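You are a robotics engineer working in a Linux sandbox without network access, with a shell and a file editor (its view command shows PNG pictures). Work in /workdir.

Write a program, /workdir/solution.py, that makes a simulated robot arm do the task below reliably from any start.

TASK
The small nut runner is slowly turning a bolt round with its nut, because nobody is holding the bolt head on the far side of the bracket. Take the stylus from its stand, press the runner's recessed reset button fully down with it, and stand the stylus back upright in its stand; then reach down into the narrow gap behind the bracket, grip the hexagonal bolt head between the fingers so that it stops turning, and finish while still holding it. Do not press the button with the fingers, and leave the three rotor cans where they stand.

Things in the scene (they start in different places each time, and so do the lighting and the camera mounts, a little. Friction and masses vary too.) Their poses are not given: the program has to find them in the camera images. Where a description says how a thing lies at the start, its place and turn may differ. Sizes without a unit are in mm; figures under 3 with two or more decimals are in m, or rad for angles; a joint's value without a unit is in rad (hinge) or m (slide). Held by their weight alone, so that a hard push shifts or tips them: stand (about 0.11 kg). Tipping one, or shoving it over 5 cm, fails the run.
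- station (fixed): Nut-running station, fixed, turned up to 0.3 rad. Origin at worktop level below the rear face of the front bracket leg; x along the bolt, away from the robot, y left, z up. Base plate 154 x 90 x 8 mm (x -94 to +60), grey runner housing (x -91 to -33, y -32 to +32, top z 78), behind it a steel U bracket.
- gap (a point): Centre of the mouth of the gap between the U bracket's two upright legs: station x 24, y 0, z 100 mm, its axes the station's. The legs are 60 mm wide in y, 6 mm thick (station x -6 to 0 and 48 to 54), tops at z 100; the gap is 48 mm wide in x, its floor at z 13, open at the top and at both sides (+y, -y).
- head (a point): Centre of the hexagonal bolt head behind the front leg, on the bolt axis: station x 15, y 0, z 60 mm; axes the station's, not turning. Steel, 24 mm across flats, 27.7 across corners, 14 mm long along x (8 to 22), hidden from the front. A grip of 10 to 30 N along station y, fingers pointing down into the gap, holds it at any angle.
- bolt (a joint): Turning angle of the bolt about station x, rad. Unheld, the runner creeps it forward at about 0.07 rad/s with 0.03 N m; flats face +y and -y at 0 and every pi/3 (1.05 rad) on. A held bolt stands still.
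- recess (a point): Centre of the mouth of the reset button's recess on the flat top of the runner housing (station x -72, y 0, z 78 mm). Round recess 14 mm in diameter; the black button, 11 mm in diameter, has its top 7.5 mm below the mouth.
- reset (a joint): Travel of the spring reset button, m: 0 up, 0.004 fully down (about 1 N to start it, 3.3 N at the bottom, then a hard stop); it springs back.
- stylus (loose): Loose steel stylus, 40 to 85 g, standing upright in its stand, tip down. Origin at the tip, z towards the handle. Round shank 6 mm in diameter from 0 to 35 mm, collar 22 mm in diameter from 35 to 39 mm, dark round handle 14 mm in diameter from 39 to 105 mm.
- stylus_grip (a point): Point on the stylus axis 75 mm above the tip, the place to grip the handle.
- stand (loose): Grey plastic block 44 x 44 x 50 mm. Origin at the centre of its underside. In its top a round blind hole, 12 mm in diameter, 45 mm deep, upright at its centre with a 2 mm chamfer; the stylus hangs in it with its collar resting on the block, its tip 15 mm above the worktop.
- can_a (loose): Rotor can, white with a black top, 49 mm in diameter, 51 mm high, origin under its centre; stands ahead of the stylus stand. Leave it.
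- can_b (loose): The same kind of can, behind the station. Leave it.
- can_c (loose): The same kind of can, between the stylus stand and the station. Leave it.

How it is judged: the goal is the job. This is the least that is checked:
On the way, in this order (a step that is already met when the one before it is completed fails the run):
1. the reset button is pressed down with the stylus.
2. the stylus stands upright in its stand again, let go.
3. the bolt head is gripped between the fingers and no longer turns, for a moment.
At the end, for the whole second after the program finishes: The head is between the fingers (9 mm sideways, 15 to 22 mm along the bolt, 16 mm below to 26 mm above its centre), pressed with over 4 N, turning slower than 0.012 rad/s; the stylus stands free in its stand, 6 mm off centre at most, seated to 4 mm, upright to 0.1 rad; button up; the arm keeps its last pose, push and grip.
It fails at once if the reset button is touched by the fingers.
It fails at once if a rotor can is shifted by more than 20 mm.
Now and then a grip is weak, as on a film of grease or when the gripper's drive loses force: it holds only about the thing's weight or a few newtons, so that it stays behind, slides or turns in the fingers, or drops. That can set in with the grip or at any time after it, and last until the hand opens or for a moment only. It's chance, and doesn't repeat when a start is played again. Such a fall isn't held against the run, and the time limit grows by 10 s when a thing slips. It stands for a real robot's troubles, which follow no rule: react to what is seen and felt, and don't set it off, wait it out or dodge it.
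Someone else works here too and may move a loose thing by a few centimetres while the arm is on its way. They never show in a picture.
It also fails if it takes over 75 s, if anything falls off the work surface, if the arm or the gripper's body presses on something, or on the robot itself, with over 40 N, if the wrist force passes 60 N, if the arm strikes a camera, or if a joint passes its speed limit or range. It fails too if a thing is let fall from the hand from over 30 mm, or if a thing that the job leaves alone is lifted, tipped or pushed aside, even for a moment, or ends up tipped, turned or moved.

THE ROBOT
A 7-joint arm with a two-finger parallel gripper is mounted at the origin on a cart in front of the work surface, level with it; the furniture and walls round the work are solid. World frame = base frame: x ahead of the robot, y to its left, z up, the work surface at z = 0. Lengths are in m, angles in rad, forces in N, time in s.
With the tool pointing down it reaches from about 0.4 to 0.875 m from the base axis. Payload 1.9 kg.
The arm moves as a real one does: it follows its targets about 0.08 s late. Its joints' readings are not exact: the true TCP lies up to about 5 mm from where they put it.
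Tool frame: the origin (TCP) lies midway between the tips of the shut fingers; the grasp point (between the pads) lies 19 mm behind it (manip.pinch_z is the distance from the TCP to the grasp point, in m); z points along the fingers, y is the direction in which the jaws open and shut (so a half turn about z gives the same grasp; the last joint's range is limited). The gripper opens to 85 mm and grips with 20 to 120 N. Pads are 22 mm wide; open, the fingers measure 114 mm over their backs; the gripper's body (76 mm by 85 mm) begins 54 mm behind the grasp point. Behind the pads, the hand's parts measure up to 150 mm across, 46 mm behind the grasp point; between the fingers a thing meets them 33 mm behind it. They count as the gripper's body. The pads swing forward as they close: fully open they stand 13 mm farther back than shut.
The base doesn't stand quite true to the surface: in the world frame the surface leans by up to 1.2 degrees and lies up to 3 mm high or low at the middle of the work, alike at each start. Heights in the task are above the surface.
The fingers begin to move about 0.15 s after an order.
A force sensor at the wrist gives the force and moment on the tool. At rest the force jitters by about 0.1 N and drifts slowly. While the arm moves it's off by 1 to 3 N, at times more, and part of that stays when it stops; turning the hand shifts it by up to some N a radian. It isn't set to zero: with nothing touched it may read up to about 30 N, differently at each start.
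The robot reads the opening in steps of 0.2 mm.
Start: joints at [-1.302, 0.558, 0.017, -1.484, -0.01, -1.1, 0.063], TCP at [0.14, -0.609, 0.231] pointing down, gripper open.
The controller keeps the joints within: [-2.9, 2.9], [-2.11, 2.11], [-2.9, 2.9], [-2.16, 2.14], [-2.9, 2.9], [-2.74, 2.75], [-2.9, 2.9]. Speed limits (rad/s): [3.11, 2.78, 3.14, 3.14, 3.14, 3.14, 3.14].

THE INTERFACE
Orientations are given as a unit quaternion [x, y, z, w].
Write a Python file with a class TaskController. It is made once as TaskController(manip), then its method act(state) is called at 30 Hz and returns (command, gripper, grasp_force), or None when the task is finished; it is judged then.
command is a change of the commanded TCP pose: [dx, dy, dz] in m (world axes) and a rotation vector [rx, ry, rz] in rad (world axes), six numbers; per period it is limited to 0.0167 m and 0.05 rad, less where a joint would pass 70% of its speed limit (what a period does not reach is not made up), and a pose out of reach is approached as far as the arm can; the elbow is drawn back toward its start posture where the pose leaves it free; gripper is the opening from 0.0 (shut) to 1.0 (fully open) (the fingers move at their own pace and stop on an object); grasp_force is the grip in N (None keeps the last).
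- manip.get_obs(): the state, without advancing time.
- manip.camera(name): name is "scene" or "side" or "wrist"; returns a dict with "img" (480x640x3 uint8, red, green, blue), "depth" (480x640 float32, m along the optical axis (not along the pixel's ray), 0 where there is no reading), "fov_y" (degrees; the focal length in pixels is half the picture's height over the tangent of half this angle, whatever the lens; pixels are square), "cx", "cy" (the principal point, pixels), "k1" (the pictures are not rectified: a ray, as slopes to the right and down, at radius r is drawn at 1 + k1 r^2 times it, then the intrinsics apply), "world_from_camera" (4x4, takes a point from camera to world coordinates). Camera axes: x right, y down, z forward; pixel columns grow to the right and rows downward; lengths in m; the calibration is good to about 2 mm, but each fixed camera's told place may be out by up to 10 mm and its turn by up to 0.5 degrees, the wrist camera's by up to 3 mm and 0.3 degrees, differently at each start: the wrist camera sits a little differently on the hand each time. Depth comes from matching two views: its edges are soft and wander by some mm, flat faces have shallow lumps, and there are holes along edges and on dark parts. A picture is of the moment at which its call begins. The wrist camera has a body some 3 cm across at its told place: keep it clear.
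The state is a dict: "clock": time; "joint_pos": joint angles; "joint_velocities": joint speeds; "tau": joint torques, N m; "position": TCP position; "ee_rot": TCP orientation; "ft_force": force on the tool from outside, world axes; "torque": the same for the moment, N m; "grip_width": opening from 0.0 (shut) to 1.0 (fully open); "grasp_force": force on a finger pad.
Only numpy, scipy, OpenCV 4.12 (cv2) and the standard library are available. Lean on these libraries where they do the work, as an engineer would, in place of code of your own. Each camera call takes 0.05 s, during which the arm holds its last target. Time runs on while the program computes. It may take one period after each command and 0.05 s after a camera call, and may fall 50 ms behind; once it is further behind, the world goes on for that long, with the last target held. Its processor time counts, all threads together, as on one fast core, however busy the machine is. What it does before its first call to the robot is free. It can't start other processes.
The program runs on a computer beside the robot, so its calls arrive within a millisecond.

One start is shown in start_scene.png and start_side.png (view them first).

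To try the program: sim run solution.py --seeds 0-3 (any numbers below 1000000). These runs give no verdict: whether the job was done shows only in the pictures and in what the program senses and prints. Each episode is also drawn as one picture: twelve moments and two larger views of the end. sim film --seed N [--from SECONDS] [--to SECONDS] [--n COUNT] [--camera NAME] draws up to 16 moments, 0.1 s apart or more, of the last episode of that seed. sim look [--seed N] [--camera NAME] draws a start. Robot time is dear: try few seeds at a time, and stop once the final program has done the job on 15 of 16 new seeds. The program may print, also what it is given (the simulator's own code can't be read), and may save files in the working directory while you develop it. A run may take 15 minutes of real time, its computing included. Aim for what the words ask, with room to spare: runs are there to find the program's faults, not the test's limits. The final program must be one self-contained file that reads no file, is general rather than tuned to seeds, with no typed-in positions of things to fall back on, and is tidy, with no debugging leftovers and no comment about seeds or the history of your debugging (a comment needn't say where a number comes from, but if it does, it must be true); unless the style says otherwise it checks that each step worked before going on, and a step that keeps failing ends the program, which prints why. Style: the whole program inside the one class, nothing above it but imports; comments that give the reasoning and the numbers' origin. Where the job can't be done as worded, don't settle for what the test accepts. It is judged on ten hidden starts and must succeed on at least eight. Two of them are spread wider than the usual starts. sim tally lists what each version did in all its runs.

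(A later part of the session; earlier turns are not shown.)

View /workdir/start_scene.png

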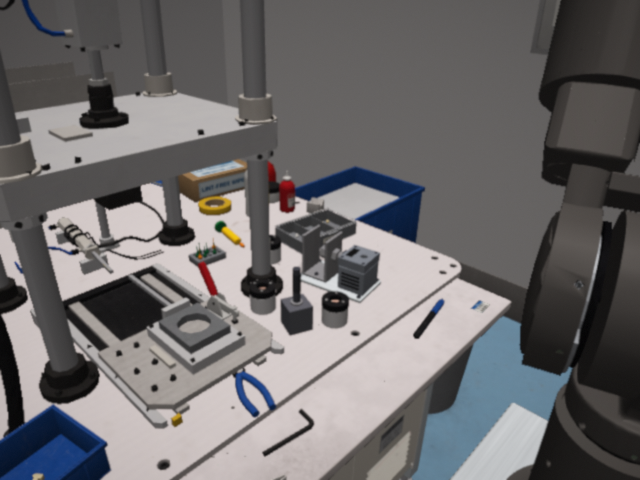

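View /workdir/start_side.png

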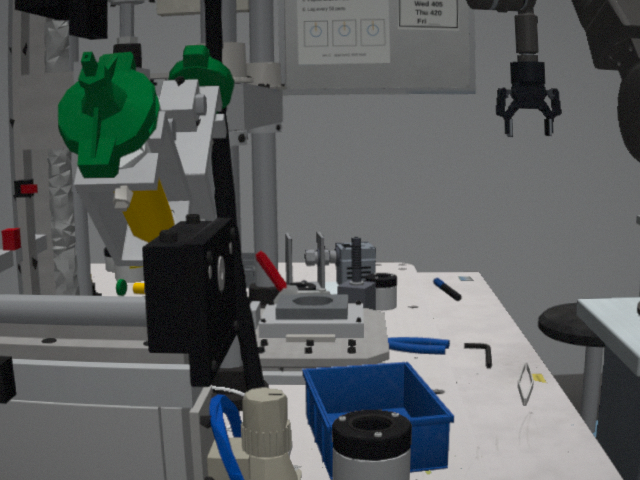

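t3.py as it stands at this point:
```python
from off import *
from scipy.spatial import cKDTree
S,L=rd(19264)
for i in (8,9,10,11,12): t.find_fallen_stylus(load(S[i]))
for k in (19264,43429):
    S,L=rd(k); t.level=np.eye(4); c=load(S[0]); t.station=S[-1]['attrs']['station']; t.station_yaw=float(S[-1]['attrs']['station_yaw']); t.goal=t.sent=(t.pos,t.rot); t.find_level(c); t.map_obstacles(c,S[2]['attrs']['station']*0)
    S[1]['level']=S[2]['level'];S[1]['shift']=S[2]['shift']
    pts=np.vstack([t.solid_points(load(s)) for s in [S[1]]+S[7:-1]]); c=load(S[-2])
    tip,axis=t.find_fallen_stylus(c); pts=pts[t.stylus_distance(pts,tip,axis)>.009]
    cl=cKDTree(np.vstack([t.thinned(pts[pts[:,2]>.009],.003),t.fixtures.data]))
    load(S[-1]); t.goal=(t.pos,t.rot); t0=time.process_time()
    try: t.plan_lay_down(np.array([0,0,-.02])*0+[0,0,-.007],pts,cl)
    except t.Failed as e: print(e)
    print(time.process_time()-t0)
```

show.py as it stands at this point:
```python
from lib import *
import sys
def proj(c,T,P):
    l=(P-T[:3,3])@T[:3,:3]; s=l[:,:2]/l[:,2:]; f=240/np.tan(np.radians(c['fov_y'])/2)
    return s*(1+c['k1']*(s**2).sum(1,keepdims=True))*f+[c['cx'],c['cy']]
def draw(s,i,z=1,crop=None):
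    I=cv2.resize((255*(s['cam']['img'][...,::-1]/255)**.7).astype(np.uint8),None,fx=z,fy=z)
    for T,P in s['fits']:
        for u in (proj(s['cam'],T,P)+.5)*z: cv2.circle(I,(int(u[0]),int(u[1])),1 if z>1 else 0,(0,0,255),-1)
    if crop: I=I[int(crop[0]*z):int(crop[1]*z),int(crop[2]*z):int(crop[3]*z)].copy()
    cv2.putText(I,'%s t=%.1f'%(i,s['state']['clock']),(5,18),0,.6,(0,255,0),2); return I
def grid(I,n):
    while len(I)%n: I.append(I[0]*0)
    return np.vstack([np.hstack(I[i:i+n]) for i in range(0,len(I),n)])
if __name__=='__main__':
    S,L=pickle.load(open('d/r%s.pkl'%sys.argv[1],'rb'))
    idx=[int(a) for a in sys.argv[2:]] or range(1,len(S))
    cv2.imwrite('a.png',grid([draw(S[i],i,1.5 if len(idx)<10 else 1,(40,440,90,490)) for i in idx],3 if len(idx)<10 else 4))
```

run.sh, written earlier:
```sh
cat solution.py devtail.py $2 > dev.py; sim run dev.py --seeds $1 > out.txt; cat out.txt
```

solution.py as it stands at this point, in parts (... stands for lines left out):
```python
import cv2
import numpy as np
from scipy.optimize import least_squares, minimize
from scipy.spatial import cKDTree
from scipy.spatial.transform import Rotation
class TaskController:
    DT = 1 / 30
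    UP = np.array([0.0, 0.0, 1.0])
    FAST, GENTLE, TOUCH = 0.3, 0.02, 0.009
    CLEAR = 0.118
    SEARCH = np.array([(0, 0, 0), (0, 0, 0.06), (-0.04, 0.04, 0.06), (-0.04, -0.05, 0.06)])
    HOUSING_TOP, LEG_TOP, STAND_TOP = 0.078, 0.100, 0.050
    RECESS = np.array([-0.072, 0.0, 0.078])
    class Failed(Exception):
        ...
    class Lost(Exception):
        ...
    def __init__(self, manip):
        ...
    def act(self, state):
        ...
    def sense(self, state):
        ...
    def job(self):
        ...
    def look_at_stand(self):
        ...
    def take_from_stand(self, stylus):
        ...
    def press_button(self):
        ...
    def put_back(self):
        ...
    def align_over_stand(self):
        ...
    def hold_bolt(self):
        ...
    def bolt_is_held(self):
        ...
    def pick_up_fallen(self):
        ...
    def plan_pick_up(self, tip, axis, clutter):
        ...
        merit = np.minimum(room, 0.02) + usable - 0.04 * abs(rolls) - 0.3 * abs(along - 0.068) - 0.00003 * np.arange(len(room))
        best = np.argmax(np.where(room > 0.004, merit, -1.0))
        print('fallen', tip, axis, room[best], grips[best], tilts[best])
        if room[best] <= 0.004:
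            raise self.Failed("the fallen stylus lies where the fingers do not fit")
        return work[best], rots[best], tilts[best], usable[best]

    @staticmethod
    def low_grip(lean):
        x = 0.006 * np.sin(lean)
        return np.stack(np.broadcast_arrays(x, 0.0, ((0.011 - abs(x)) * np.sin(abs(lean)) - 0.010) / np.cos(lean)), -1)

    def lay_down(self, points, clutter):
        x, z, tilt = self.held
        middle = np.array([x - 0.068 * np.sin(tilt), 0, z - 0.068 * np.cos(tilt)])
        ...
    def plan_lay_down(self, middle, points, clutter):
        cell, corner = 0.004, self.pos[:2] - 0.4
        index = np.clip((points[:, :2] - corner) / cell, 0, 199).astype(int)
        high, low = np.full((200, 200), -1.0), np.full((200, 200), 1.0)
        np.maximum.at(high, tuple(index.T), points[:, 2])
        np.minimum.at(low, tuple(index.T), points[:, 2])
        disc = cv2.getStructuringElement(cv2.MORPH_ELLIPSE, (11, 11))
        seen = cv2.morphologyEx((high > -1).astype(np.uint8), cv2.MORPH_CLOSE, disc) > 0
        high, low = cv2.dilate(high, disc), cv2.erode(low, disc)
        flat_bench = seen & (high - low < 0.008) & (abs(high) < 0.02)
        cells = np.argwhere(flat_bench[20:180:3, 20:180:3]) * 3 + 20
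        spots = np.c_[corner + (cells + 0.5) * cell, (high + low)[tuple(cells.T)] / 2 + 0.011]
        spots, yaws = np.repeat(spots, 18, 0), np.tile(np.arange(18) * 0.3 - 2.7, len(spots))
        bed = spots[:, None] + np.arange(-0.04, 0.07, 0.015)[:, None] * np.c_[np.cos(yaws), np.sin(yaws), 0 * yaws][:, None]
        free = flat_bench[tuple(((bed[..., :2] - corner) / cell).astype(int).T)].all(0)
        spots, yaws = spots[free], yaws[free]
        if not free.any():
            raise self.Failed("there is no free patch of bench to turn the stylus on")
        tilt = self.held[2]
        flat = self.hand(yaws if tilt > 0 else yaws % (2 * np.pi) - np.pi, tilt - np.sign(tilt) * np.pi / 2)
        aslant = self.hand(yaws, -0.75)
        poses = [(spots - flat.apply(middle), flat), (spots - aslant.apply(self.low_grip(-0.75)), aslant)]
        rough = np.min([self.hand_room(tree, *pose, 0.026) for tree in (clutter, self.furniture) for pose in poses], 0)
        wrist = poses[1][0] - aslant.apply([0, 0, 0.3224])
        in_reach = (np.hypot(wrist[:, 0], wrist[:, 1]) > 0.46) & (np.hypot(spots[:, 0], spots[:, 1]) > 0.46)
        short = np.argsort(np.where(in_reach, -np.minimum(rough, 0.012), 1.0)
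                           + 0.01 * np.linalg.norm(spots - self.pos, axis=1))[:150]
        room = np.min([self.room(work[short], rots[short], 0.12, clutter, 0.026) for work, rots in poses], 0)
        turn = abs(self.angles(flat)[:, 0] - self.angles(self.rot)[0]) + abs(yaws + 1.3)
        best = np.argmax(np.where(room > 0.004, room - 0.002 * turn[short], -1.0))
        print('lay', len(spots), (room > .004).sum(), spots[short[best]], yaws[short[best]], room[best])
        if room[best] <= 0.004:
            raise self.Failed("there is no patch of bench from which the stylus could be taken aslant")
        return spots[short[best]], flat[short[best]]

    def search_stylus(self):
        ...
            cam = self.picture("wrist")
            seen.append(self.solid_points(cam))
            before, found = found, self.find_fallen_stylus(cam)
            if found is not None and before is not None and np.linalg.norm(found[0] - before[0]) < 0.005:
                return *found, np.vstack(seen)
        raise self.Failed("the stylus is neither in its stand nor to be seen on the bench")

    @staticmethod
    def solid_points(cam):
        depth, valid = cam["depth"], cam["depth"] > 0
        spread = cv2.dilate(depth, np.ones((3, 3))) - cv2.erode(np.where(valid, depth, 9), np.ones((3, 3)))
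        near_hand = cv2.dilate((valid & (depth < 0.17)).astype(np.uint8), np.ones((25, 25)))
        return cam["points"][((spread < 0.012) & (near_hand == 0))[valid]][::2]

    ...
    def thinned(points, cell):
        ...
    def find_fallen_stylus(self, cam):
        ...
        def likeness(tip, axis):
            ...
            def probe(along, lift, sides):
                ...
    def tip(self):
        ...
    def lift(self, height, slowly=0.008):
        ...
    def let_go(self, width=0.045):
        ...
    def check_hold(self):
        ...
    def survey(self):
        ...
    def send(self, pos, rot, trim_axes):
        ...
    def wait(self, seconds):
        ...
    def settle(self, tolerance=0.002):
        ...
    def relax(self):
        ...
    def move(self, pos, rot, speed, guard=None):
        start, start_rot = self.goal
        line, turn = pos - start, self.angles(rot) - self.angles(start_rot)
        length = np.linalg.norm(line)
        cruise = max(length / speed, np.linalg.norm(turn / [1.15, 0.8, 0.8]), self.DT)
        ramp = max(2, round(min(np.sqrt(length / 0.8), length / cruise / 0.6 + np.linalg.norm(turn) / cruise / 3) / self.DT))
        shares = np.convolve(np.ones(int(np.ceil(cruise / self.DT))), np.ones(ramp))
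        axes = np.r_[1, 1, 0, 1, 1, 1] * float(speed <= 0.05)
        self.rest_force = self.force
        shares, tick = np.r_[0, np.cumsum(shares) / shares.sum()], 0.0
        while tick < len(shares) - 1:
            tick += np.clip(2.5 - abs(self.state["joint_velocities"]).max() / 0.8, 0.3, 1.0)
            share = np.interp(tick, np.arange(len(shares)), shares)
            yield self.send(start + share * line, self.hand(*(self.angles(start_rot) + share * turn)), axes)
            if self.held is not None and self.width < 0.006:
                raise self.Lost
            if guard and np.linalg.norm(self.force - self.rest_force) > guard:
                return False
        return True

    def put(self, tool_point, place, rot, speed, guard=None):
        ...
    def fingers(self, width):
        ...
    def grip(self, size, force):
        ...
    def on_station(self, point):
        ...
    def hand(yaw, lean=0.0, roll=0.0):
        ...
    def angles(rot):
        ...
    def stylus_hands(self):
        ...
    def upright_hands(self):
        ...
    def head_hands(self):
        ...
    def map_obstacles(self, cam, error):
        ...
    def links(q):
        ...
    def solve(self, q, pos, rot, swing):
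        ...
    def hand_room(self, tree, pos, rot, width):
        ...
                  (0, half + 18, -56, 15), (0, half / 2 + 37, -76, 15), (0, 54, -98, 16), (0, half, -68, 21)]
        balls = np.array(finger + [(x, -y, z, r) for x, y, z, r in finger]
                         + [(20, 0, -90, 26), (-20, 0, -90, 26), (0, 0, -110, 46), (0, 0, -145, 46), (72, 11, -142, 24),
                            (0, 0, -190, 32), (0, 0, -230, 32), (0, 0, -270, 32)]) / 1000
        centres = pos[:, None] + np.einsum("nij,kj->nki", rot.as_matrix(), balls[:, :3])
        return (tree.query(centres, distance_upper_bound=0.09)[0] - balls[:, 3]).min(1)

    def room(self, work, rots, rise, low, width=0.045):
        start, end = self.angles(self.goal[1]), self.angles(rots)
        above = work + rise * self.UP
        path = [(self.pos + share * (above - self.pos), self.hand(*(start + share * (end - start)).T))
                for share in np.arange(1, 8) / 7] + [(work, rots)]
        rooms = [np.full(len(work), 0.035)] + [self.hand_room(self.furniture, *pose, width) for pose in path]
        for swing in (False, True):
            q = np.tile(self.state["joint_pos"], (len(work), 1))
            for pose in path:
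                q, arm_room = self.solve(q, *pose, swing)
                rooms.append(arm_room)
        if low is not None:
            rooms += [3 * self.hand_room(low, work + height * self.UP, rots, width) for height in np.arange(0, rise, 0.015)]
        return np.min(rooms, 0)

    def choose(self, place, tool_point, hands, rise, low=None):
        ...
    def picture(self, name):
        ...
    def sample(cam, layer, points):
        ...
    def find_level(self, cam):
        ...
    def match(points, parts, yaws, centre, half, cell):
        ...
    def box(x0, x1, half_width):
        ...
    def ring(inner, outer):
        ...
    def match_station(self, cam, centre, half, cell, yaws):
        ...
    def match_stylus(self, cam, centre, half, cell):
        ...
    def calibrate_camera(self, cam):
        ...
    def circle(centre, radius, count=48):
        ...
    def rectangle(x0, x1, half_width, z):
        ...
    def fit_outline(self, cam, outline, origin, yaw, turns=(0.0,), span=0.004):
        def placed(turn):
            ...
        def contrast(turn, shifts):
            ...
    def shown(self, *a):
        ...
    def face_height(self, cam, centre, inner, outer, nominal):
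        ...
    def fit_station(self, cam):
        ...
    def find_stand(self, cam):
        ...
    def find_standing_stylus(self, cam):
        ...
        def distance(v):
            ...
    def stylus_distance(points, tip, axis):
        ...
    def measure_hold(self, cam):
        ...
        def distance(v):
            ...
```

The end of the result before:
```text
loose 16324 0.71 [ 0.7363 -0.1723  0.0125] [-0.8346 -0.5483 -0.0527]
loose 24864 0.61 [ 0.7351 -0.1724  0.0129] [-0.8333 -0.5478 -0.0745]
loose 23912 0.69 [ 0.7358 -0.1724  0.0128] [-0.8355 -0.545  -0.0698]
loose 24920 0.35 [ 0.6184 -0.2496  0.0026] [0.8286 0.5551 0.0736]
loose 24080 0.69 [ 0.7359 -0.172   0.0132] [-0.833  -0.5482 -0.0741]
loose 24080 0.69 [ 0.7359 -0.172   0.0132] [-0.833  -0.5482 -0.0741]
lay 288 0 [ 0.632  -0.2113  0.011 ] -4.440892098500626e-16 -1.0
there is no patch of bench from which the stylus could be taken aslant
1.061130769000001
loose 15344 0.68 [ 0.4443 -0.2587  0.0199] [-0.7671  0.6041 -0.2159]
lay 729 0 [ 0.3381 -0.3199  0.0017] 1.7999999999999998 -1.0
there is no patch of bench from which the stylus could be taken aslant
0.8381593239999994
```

```bash
cd /workdir; cat >> t3.py <<'E'
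    orig=t.room
    def room(work,rots,*a):
        r=orig(work,rots,*a); an=t.angles(rots)
        for i in range(0,len(r),12): print(work[i].round(3),an[i].round(2),r[i].round(3))
        print(t.pos,t.angles(t.rot),t.state['joint_pos'],t.held,(r>.004).sum()); return r
    t.room=room
    try: t.plan_lay_down(np.array([0,0,-.007]),pts,cl)
    except t.Failed as e: print(e)
    del t.room
E
python3 t3.py | tail -62
```

```text
[ 0.643 -0.2    0.004] [ 0.6   0.22 -0.  ] -0.049
[ 0.751 -0.093  0.004] [1.2  0.22 0.  ] -0.051
[ 0.607 -0.162  0.004] [-0.9   0.22 -0.  ] -0.045
[ 0.741 -0.114  0.003] [-2.4   0.22 -0.  ] -0.049
[ 0.595 -0.174  0.004] [-1.2   0.22  0.  ] -0.027
[ 0.607 -0.15   0.004] [-0.9   0.22 -0.  ] -0.045
[ 0.571 -0.212  0.004] [ 0.3   0.22 -0.  ] -0.05
[ 0.669 -0.198  0.004] [-2.4   0.22 -0.  ] -0.016
[ 0.619 -0.224  0.004] [ 0.3   0.22 -0.  ] -0.047
[ 0.609 -0.213  0.004] [2.1  0.22 0.  ] -0.048
[ 0.669 -0.186  0.004] [-2.4   0.22 -0.  ] -0.028
[ 0.686  -0.2053  0.1465] [-2.5621  0.3014 -0.1974] [-0.5406  0.7772  0.239  -1.2985  0.2254 -1.0812  2.0564] [ 0.0796 -0.0188  1.7923] 7
[ 0.64  -0.211  0.008] [ 0.   -0.75 -0.  ] -1.0
[ 0.743 -0.075  0.008] [-1.2  -0.75 -0.  ] -0.045
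[ 0.651 -0.195  0.008] [ 0.6  -0.75  0.  ] -1.0
[ 0.755 -0.084  0.008] [ 1.2  -0.75 -0.  ] -0.046
[ 0.613 -0.17   0.008] [-0.9  -0.75 -0.  ] -1.0
[ 0.734 -0.121  0.008] [-2.4  -0.75 -0.  ] -0.048
[ 0.599 -0.183  0.008] [-1.2  -0.75 -0.  ] -1.0
[ 0.613 -0.158  0.008] [-0.9  -0.75 -0.  ] -1.0
[ 0.58  -0.209  0.008] [ 0.3  -0.75 -0.  ] -1.0
[ 0.662 -0.205  0.008] [-2.4  -0.75 -0.  ] -0.051
[ 0.628 -0.221  0.008] [ 0.3  -0.75 -0.  ] -1.0
[ 0.604 -0.205  0.008] [ 2.1  -0.75  0.  ] -0.04
[ 0.662 -0.193  0.008] [-2.4  -0.75 -0.  ] -0.05
[ 0.686  -0.2053  0.1465] [-2.5621  0.3014 -0.1974] [-0.5406  0.7772  0.239  -1.2985  0.2254 -1.0812  2.0564] [ 0.0796 -0.0188  1.7923] 0
lay 288 0 [ 0.632  -0.2113  0.011 ] -4.440892098500626e-16 -1.0
there is no patch of bench from which the stylus could be taken aslant
loose 15344 0.68 [ 0.4443 -0.2587  0.0199] [-0.7671  0.6041 -0.2159]
lay 729 0 [ 0.3381 -0.3199  0.0017] 1.7999999999999998 -1.0
there is no patch of bench from which the stylus could be taken aslant
0.7875524000000009
[ 0.339 -0.323 -0.004] [ 1.8   0.52 -0.  ] -1.0
[ 0.617 -0.166  0.005] [ 2.4   0.52 -0.  ] -1.0
[ 0.54  -0.167  0.005] [ 0.9   0.52 -0.  ] -0.049
[ 0.533 -0.162  0.005] [-2.4   0.52 -0.  ] -0.032
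[ 0.578 -0.148  0.005] [-1.5   0.52  0.  ] -0.035
[ 0.516 -0.179  0.005] [ 0.9   0.52 -0.  ] -0.037
[ 0.579 -0.179  0.005] [ 1.8   0.52 -0.  ] -0.006
[ 0.569 -0.162  0.005] [-2.7   0.52 -0.  ] 0.02
[ 0.479 -0.201  0.005] [0.3  0.52 0.  ] -0.039
[ 0.313 -0.203 -0.004] [1.2  0.52 0.  ] -1.0
[ 0.313 -0.245 -0.005] [-1.2   0.52  0.  ] 0.035
[ 0.315 -0.179 -0.004] [ 1.8   0.52 -0.  ] -1.0
[ 0.326 -0.28  -0.004] [-1.5   0.52  0.  ] 0.035
[ 0.3921 -0.2179  0.1257] [-0.6604  0.2973  0.0003] [-0.4766  0.5795 -0.0054 -1.8237  0.0763 -1.0343  0.1286] [ 0.0606 -0.035   2.0893] 27
[ 0.336 -0.312 -0.001] [ 1.8  -0.75 -0.  ] -1.0
[ 0.608 -0.159  0.009] [ 2.4  -0.75 -0.  ] 0.006
[ 0.547 -0.158  0.009] [ 0.9  -0.75  0.  ] -1.0
[ 0.524 -0.169  0.009] [-2.4  -0.75 -0.  ] -0.051
[ 0.579 -0.16   0.009] [-1.5  -0.75 -0.  ] -1.0
[ 0.523 -0.17   0.009] [ 0.9  -0.75  0.  ] -1.0
[ 0.576 -0.168  0.009] [ 1.8  -0.75 -0.  ] -0.071
[ 0.559 -0.167  0.009] [-2.7  -0.75 -0.  ] -0.108
[ 0.49  -0.198  0.009] [ 0.3  -0.75 -0.  ] -1.0
[ 0.317 -0.192 -0.001] [ 1.2  -0.75 -0.  ] -1.0
[ 0.317 -0.255 -0.001] [-1.2  -0.75 -0.  ] -1.0
[ 0.312 -0.168 -0.001] [ 1.8  -0.75 -0.  ] -1.0
[ 0.327 -0.292 -0.001] [-1.5  -0.75 -0.  ] -1.0
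[ 0.3921 -0.2179  0.1257] [-0.6604  0.2973  0.0003] [-0.4766  0.5795 -0.0054 -1.8237  0.0763 -1.0343  0.1286] [ 0.0606 -0.035   2.0893] 4
lay 729 0 [ 0.3381 -0.3199  0.0017] 1.7999999999999998 -1.0
there is no patch of bench from which the stylus could be taken aslant
```

```bash
cd /workdir; python3 - <<'E'
s=open('solution.py').read()
def sub(a,b):
    global s
    assert a in s,a
    s=s.replace(a,b)
sub('''    @staticmethod
    def angles(rot):''','''    def blend(self, start, end, share):
        start, end = self.angles(start), self.angles(end)
        power = 1 + 0.8 * np.clip(abs(end[..., 0] - start[0]) - 0.5, 0, 2.5)
        lean, roll = (start[i] * (1 - share) ** power + end[..., i] * share ** power for i in (1, 2))
        return self.hand(start[0] + share * (end[..., 0] - start[0]), lean, roll)

    @staticmethod
    def angles(rot):''')
sub('''        start, end = self.angles(self.goal[1]), self.angles(rots)
''','')
sub("self.hand(*(start + share * (end - start)).T))","self.blend(self.goal[1], rots, share))")
sub("self.hand(*(self.angles(start_rot) + share * turn))","self.blend(start_rot, rot, share)")
sub('''        line, turn = pos - start, self.angles(rot) - self.angles(start_rot)
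''','''        line = pos - start
        turn = 10 * abs(np.diff(self.angles(self.blend(start_rot, rot, np.linspace(0, 1, 11))), axis=0)).max(0)
''')
sub("[1.15, 0.8, 0.8]","[1.25, 1.0, 1.0]")
sub("def room(self, work, rots, rise, low, width=0.045):","def room(self, work, rots, rise, low, width=0.045, whole_way=True):")
sub('''        rooms = [np.full(len(work), 0.035)] + [self.hand_room(self.furniture, *pose, width) for pose in path]
''','''        first = 0 if whole_way else len(path) - 2
        rooms = [np.full(len(work), 0.035)] + [self.hand_room(self.furniture, *pose, width) for pose in path[first:]]
''')
sub('''            for pose in path:
                q, arm_room = self.solve(q, *pose, swing)
                rooms.append(arm_room)
''','''            for step, pose in enumerate(path):
                q, arm_room = self.solve(q, *pose, swing)
                if step >= first:
                    rooms.append(arm_room)
''')
sub("room = np.min([self.room(work[short], rots[short], 0.12, clutter, 0.026) for work, rots in poses], 0)",
"room = np.min([self.room(work[short], rots[short], 0.12, clutter, 0.026, whole_way)\n                       for (work, rots), whole_way in zip(poses, (True, False))], 0)")
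sub("(np.hypot(wrist[:, 0], wrist[:, 1]) > 0.46) & (np.hypot(spots[:, 0], spots[:, 1]) > 0.46)","(np.hypot(wrist[:, 0], wrist[:, 1]) > 0.44) & (np.hypot(spots[:, 0], spots[:, 1]) > 0.44)")
open('solution.py','w').write(s)
E
python3 t3.py | grep -E "^lay|there"; cat > drop2.py <<'E'

_B2=TaskController
class TaskController(_B2):
    def act(s,st):
        if s.held is not None and not hasattr(s,'_t'):
            s._t=st['clock']+TIMES[int(s._id)%len(TIMES)]; print('DROP at',s._t)
        r=_B2.act(s,st)
        if r is None: return r
        if hasattr(s,'_t') and s._t<st['clock']<s._t+.55: return r[0],.22,r[2]
        return r
E
(cat drop2.py; echo "TIMES=[3.2,2.8,2.6,9.8,3.0]") > tmp.py;  sh run.sh 2,5,6,7 tmp.py | grep -vE "pic |stand |standing|station|choose|held"
```

```text
lay 288 0 [ 0.632  -0.2113  0.011 ] -4.440892098500626e-16 -1.0
there is no patch of bench from which the stylus could be taken aslant
lay 288 0 [ 0.632  -0.2113  0.011 ] -4.440892098500626e-16 -1.0
there is no patch of bench from which the stylus could be taken aslant
lay 729 0 [ 0.3381 -0.2959  0.0016] 1.7999999999999998 -1.0
there is no patch of bench from which the stylus could be taken aslant
lay 729 0 [ 0.3381 -0.2959  0.0016] 1.7999999999999998 -1.0
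there is no patch of bench from which the stylus could be taken aslant
seed 2: ran (75.81 s, 3.69 s of it while the program computed)
  peaks (forces smoothed over 0.04 s; joint_speed as a share of its limit): {'wrist_N': 20.14, 'joint_speed': 0.45}
  printed:
    ID 3160
    DROP at 12.0167
    The stylus left the fingers at 13.0 s; looking for it.
    loose 20804 0.28 [ 0.3557 -0.2188  0.0012] [ 0.1695 -0.9842 -0.0517]
    loose 13636 0.98 [ 0.5411 -0.1528  0.013 ] [-0.2153 -0.9752 -0.0521]
    loose 13720 0.98 [ 0.5399 -0.1516  0.0136] [-0.2054 -0.9765 -0.0648]
    fallen [ 0.5398 -0.1521  0.0135] [-0.2054 -0.9765 -0.0648] 0.021868220501448037 (0.068, np.float64(1.3634907570243557), 0.0, 0.0) 1.6356860981007268
    SLIP
    lay 1846 2 [ 0.4723 -0.2486  0.0121] 0.5999999999999996 0.035
    loose 11256 0.9 [ 0.5055 -0.2251  0.0134] [-0.8106 -0.5828 -0.0579]
    loose 9968 0.96 [ 0.5068 -0.226   0.0131] [-0.8228 -0.5656 -0.0547]
    fallen [ 0.5068 -0.226   0.0131] [-0.8228 -0.5656 -0.0547] 0.035 (0.068, np.float64(0.6022417674979187), np.float64(-0.875528220104073), 0.0) 0.7500000000000001
    press False 15.392675304171359 0.012872944648339761
    seat True 0.03539227079625866
    bolt [np.float32(0.0030400695), np.float32(0.0022975574)] [25.8584  0.0243 26.0032  0.0243 26.6621  0.0243]
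seed 5: ran (24.88 s, 2.9 s of it while the program computed)
  peaks (forces smoothed over 0.04 s; joint_speed as a share of its limit): {'wrist_N': 1.54, 'joint_speed': 0.34}
  printed:
    ID 19264
    DROP at 11.5833
    SLIP
    The stylus left the fingers at 12.4 s; looking for it.
    loose 17528 0.25 [ 0.361  -0.2447  0.001 ] [ 0.1819 -0.9808 -0.0701]
    loose 18984 0.11 [ 0.69   -0.4254 -0.0017] [0.041  0.9915 0.1237]
    loose 17556 0.29 [ 0.3559 -0.2228  0.0012] [ 0.1785 -0.9824 -0.0545]
    loose 19936 0.15 [0.4184 0.1427 0.007 ] [ 0.8138 -0.5808 -0.0213]
    loose 30268 0.1 [0.509  0.076  0.0573] [0.9993 0.0101 0.0348]
seed 6: stopped at 12.42 s: the force at the wrist passed 60 N (12.42 s, 0.45 s of it while the program computed)
  peaks (forces smoothed over 0.04 s; joint_speed as a share of its limit): {'wrist_N': 63.23, 'joint_speed': 0.39}
  printed:
    ID 43429
    DROP at 11.5333
    SLIP
    SLIP
    The stylus left the fingers at 12.4 s; looking for it.
seed 7: ran (56.08 s, 3.42 s of it while the program computed)
  peaks (forces smoothed over 0.04 s; joint_speed as a share of its limit): {'wrist_N': 21.13, 'joint_speed': 0.38}
  printed:
    ID 22931
    DROP at 10.024999999999999
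    The stylus left the fingers at 10.8 s; looking for it.
    loose 15428 1.0 [ 0.4851 -0.2383  0.0128] [ 0.0291 -0.9979 -0.0583]
    loose 10416 0.98 [ 0.4863 -0.2395  0.0128] [ 0.0124 -0.9983 -0.0567]
    fallen [ 0.4863 -0.2395  0.0128] [ 0.0124 -0.9983 -0.0567] 0.035 (0.068, np.float64(1.5832041032630206), 0.0, 0.0) 1.627533692781343
    lay 2511 13 [ 0.5176 -0.2777  0.011 ] 0.8999999999999995 0.035
    loose 16912 0.96 [ 0.5614 -0.2255  0.0127] [-0.6241 -0.7794 -0.0551]
    loose 14700 1.0 [ 0.5617 -0.225   0.0133] [-0.6259 -0.7773 -0.0644]
    fallen [ 0.5617 -0.225   0.0133] [-0.6259 -0.7773 -0.0644] 0.03211555597216285 (0.068, np.float64(0.8928943552651324), np.float64(-0.7552339736834986), 0.0) 0.8800000000000001
    press False 8.588173434220662 0.011758413807629757
    stand? 0.14842577
    stand? 0.0643099
seed 2 drawn, picture: /workdir/pics/film_52_2.png
seed 5 drawn, picture: /workdir/pics/film_52_5.png
seed 6 drawn, picture: /workdir/pics/film_52_6.png
seed 7 drawn, picture: /workdir/pics/film_52_7.png
4 run
```

```bash
cd /workdir; grep -E "Stopped|Done" out.txt; awk '/^seed 6: /,/^seed 7: /' out.txt | tail -12;  awk '/^seed 7: /,0' out.txt | tail -32; sim film --seed 6 --from 11.2 --to 12.5 --n 12 --camera wrist; sim film --seed 5 --from 11.4 --to 14 --n 12 --camera scene; python3 -c "
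from show import *
S,L=pickle.load(open('d/r19264.pkl','rb')); I=[draw(s,i) for i,s in enumerate(S)][-6:]
S,L=pickle.load(open('d/r22931.pkl','rb')); I+=[draw(s,i) for i,s in enumerate(S)][-6:]
cv2.imwrite('a.png',cv2.resize(grid(I,3),None,fx=.8,fy=.8))"
```

View /workdir/a.png

View /workdir/pics/part_2_6.png

View /workdir/pics/part_3_5.png

```text
    Done at 74.4 s: button pressed, stylus in its stand, bolt held.
    Stopped at 22.8 s: the stylus is neither in its stand nor to be seen on the bench
    Stopped at 54.6 s: the stand is not to be seen
    DROP at 11.5333
      [pic 5 t=11.1]
    held [0.0118 0.0577 0.1457] 0.9675 0.013529332552693207 10.848723649978638
    SLIP
    choose [-2.24  0.15 -0.  ] 0.035
      [pic 6 t=11.3]
    held [0.0122 0.0578 0.1508] 0.9770408163265306 0.013529332552693207 10.849408954381943
    SLIP
    stand 0.83386296 [ 0.471  -0.0445  0.0011] 0.13823921044629492 0.8045812249183655
    choose [-2.24  0.15  0.  ] 0.035
    The stylus left the fingers at 12.4 s; looking for it.
seed 7: ran (56.08 s, 3.42 s of it while the program computed)
    held [0.0461 0.0354 0.864 ] 0.9503916449086162 0.011960714285714286 43.81142020225525
    choose [ 1.25  0.86 -0.  ] 0.035
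      [pic 13 t=43.8]
    held [0.0461 0.0352 0.8647] 0.9549071618037135 0.011960714285714286 43.880115151405334
    fit station [ 0.5548 -0.4072  0.0005] 0.21522494532930228 0.5175402164459229
      [pic 14 t=45.4]
    held [0.0468 0.0359 0.8632] 0.7664041994750657 0.011960714285714286 43.885515332221985
      [pic 15 t=48.3]
    held [0.0465 0.0345 0.8763] 0.6936708860759494 0.011960714285714286 44.536505341529846
    press False 8.588173434220662 0.011758413807629757
    choose [ 1.5   0.88 -0.  ] 0.035
      [pic 16 t=51.7]
    held [0.046  0.0353 0.8641] 0.9596977329974811 0.011960714285714286 43.87758135795593
    stand 0.7374752 [ 0.4845 -0.1398 -0.0007] 1.25007234059338 0.3050273656845093
    choose [ 1.5   0.86 -0.  ] 0.035
      [pic 17 t=52.5]
    held [0.0463 0.0351 0.8669] 0.916243654822335 0.011960714285714286 43.974682688713074
    stand? 0.14842577
    choose [ 1.5   0.87 -0.  ] 0.035
      [pic 18 t=53.5]
    held [0.0458 0.0352 0.8612] 0.9242819843342036 0.011960714285714286 43.94477069377899
    stand 0.44742268 [ 0.4806 -0.1467 -0.0013] 0.5400803706980655 0.11492077261209488
    choose [ 1.5   0.86 -0.  ] 0.035
      [pic 19 t=54.6]
    held [0.0464 0.0351 0.8687] 0.9552631578947368 0.011960714285714286 43.97048056125641
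    stand? 0.0643099
    Stopped at 54.6 s: the stand is not to be seen
seed 2 drawn, picture: /workdir/pics/film_52_2.png
seed 5 drawn, picture: /workdir/pics/film_52_5.png
seed 6 drawn, picture: /workdir/pics/film_52_6.png
seed 7 drawn, picture: /workdir/pics/film_52_7.png
4 run
picture: /workdir/pics/part_2_6.png
picture: /workdir/pics/part_3_5.png
```

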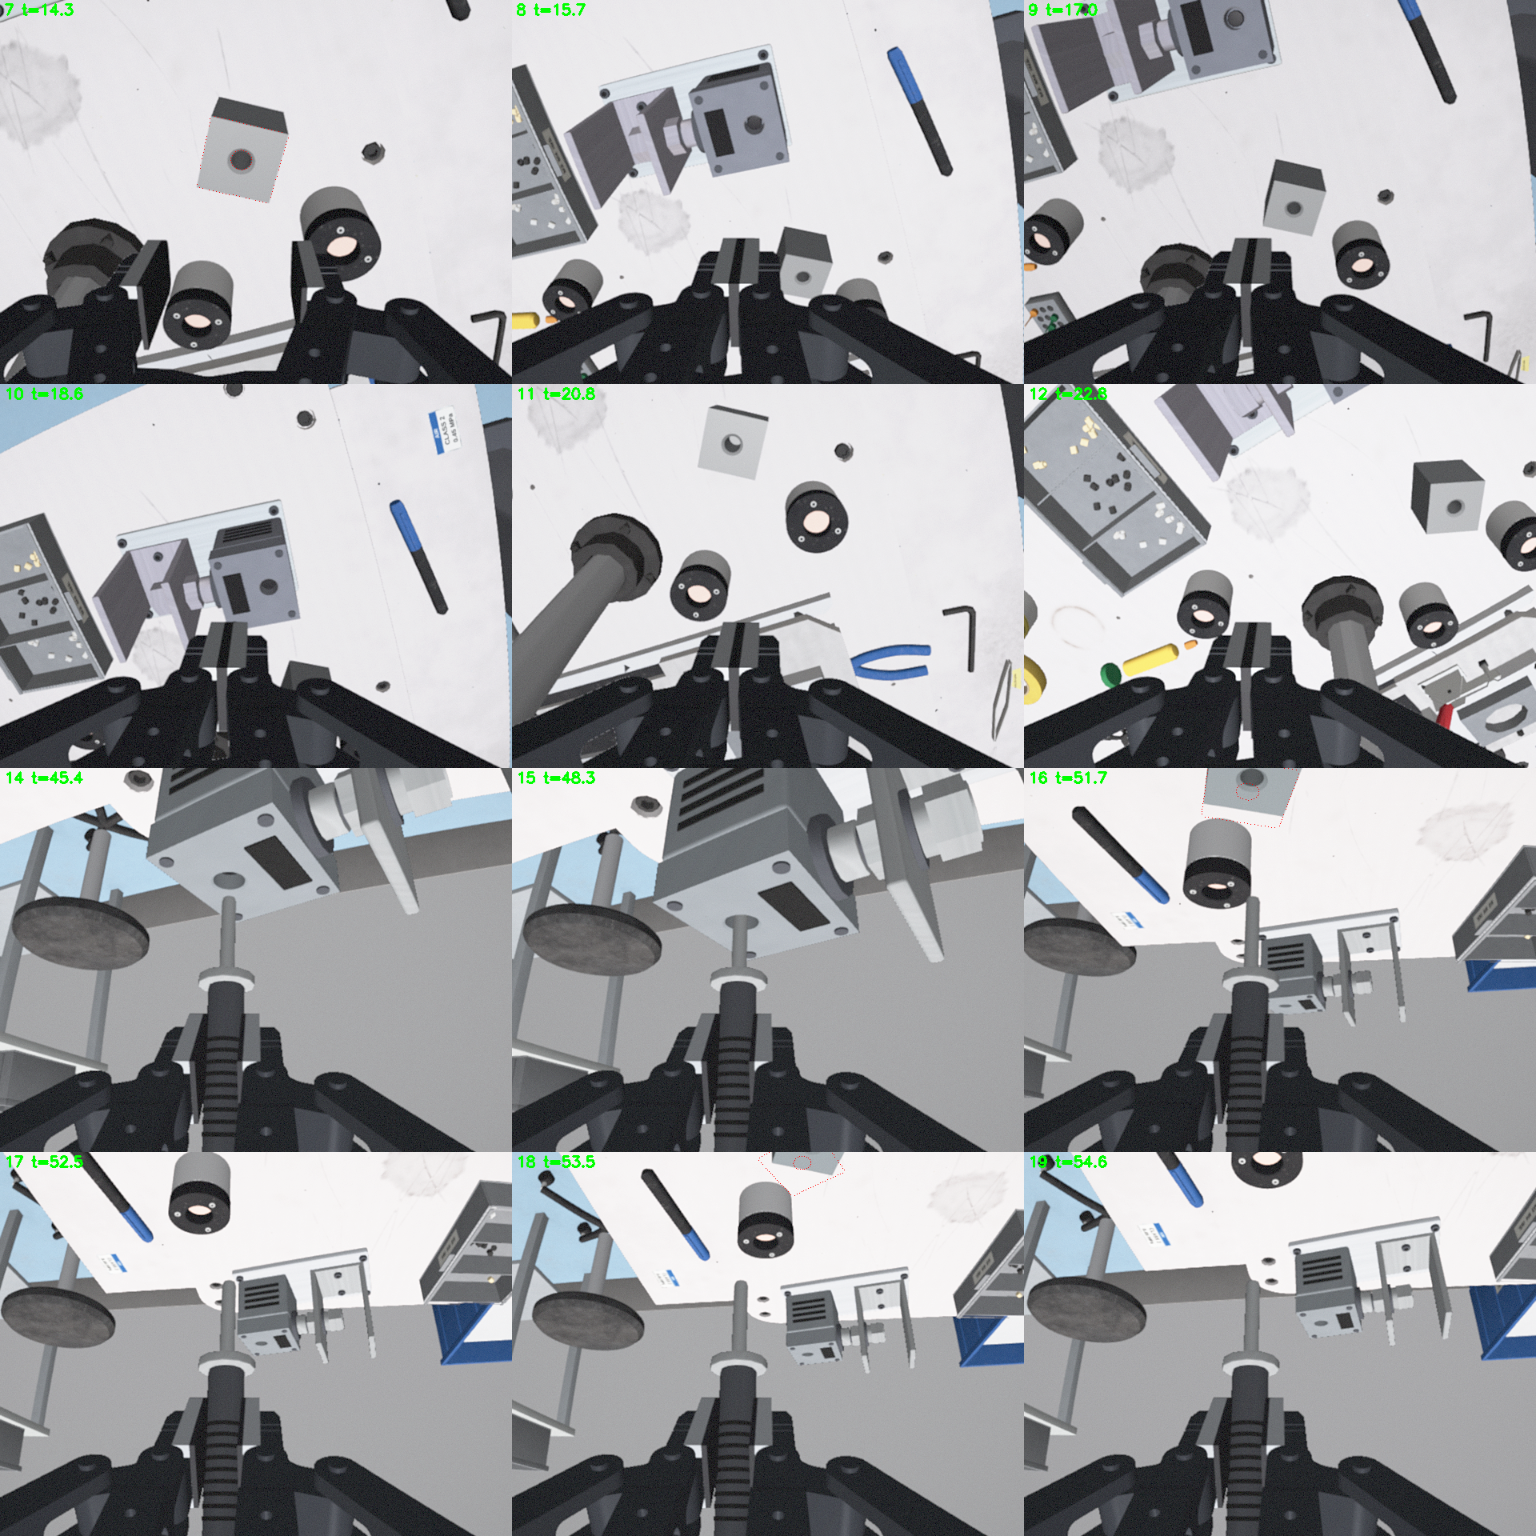

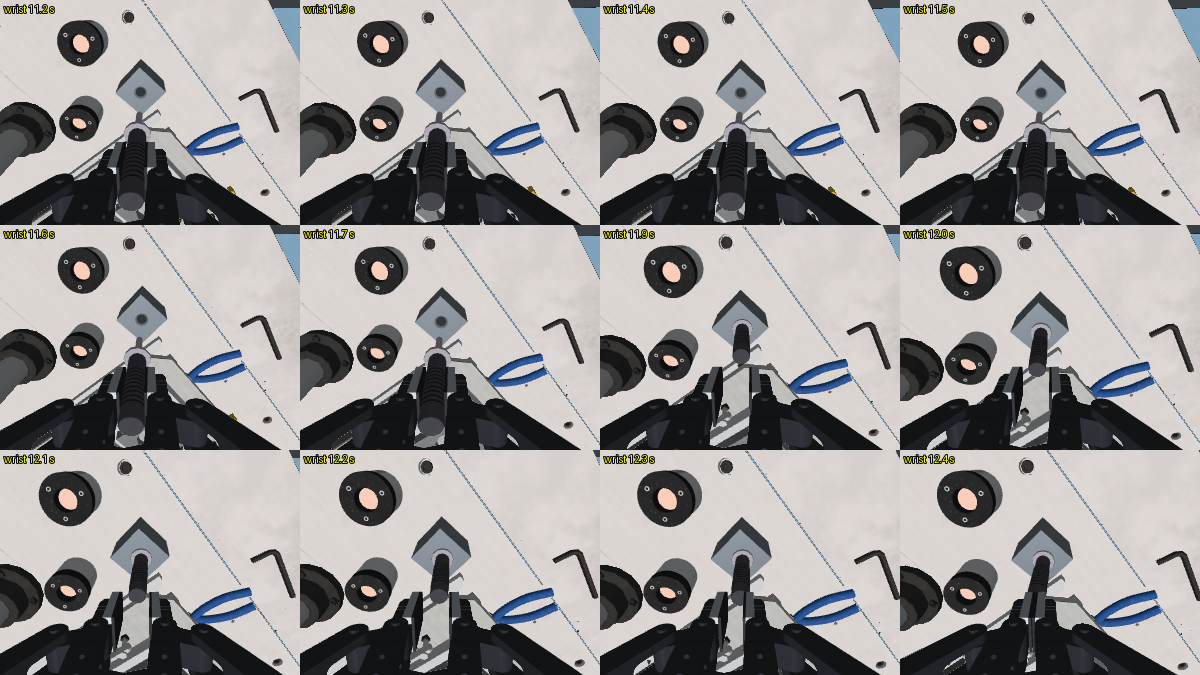

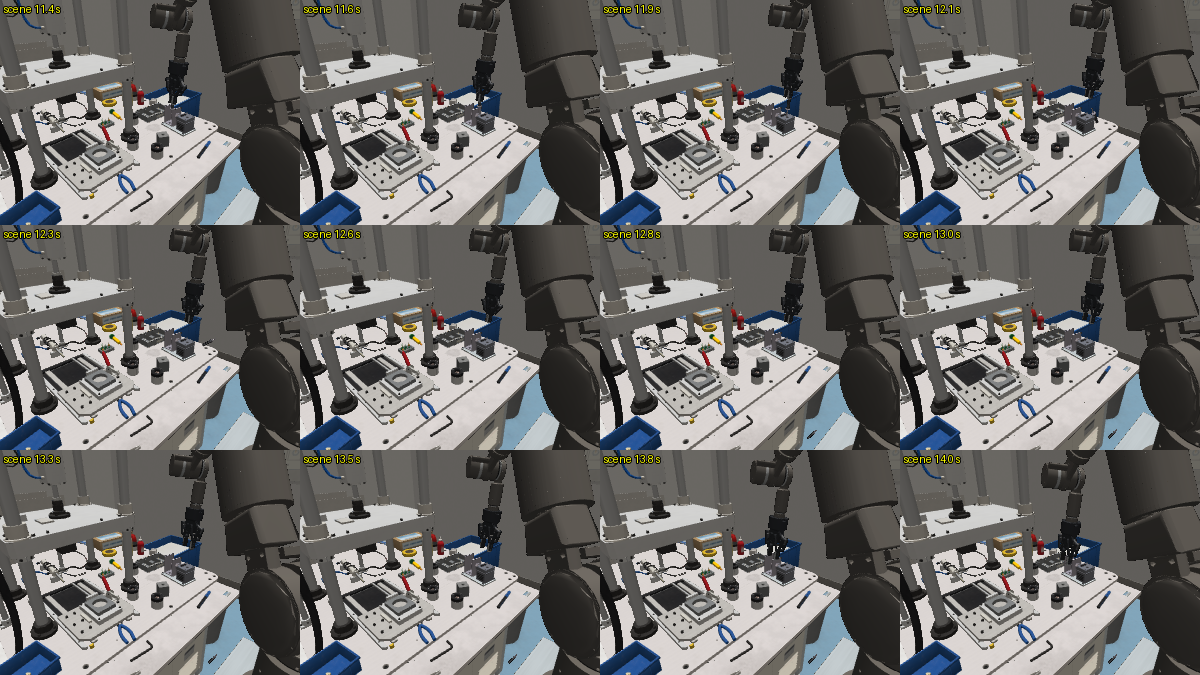

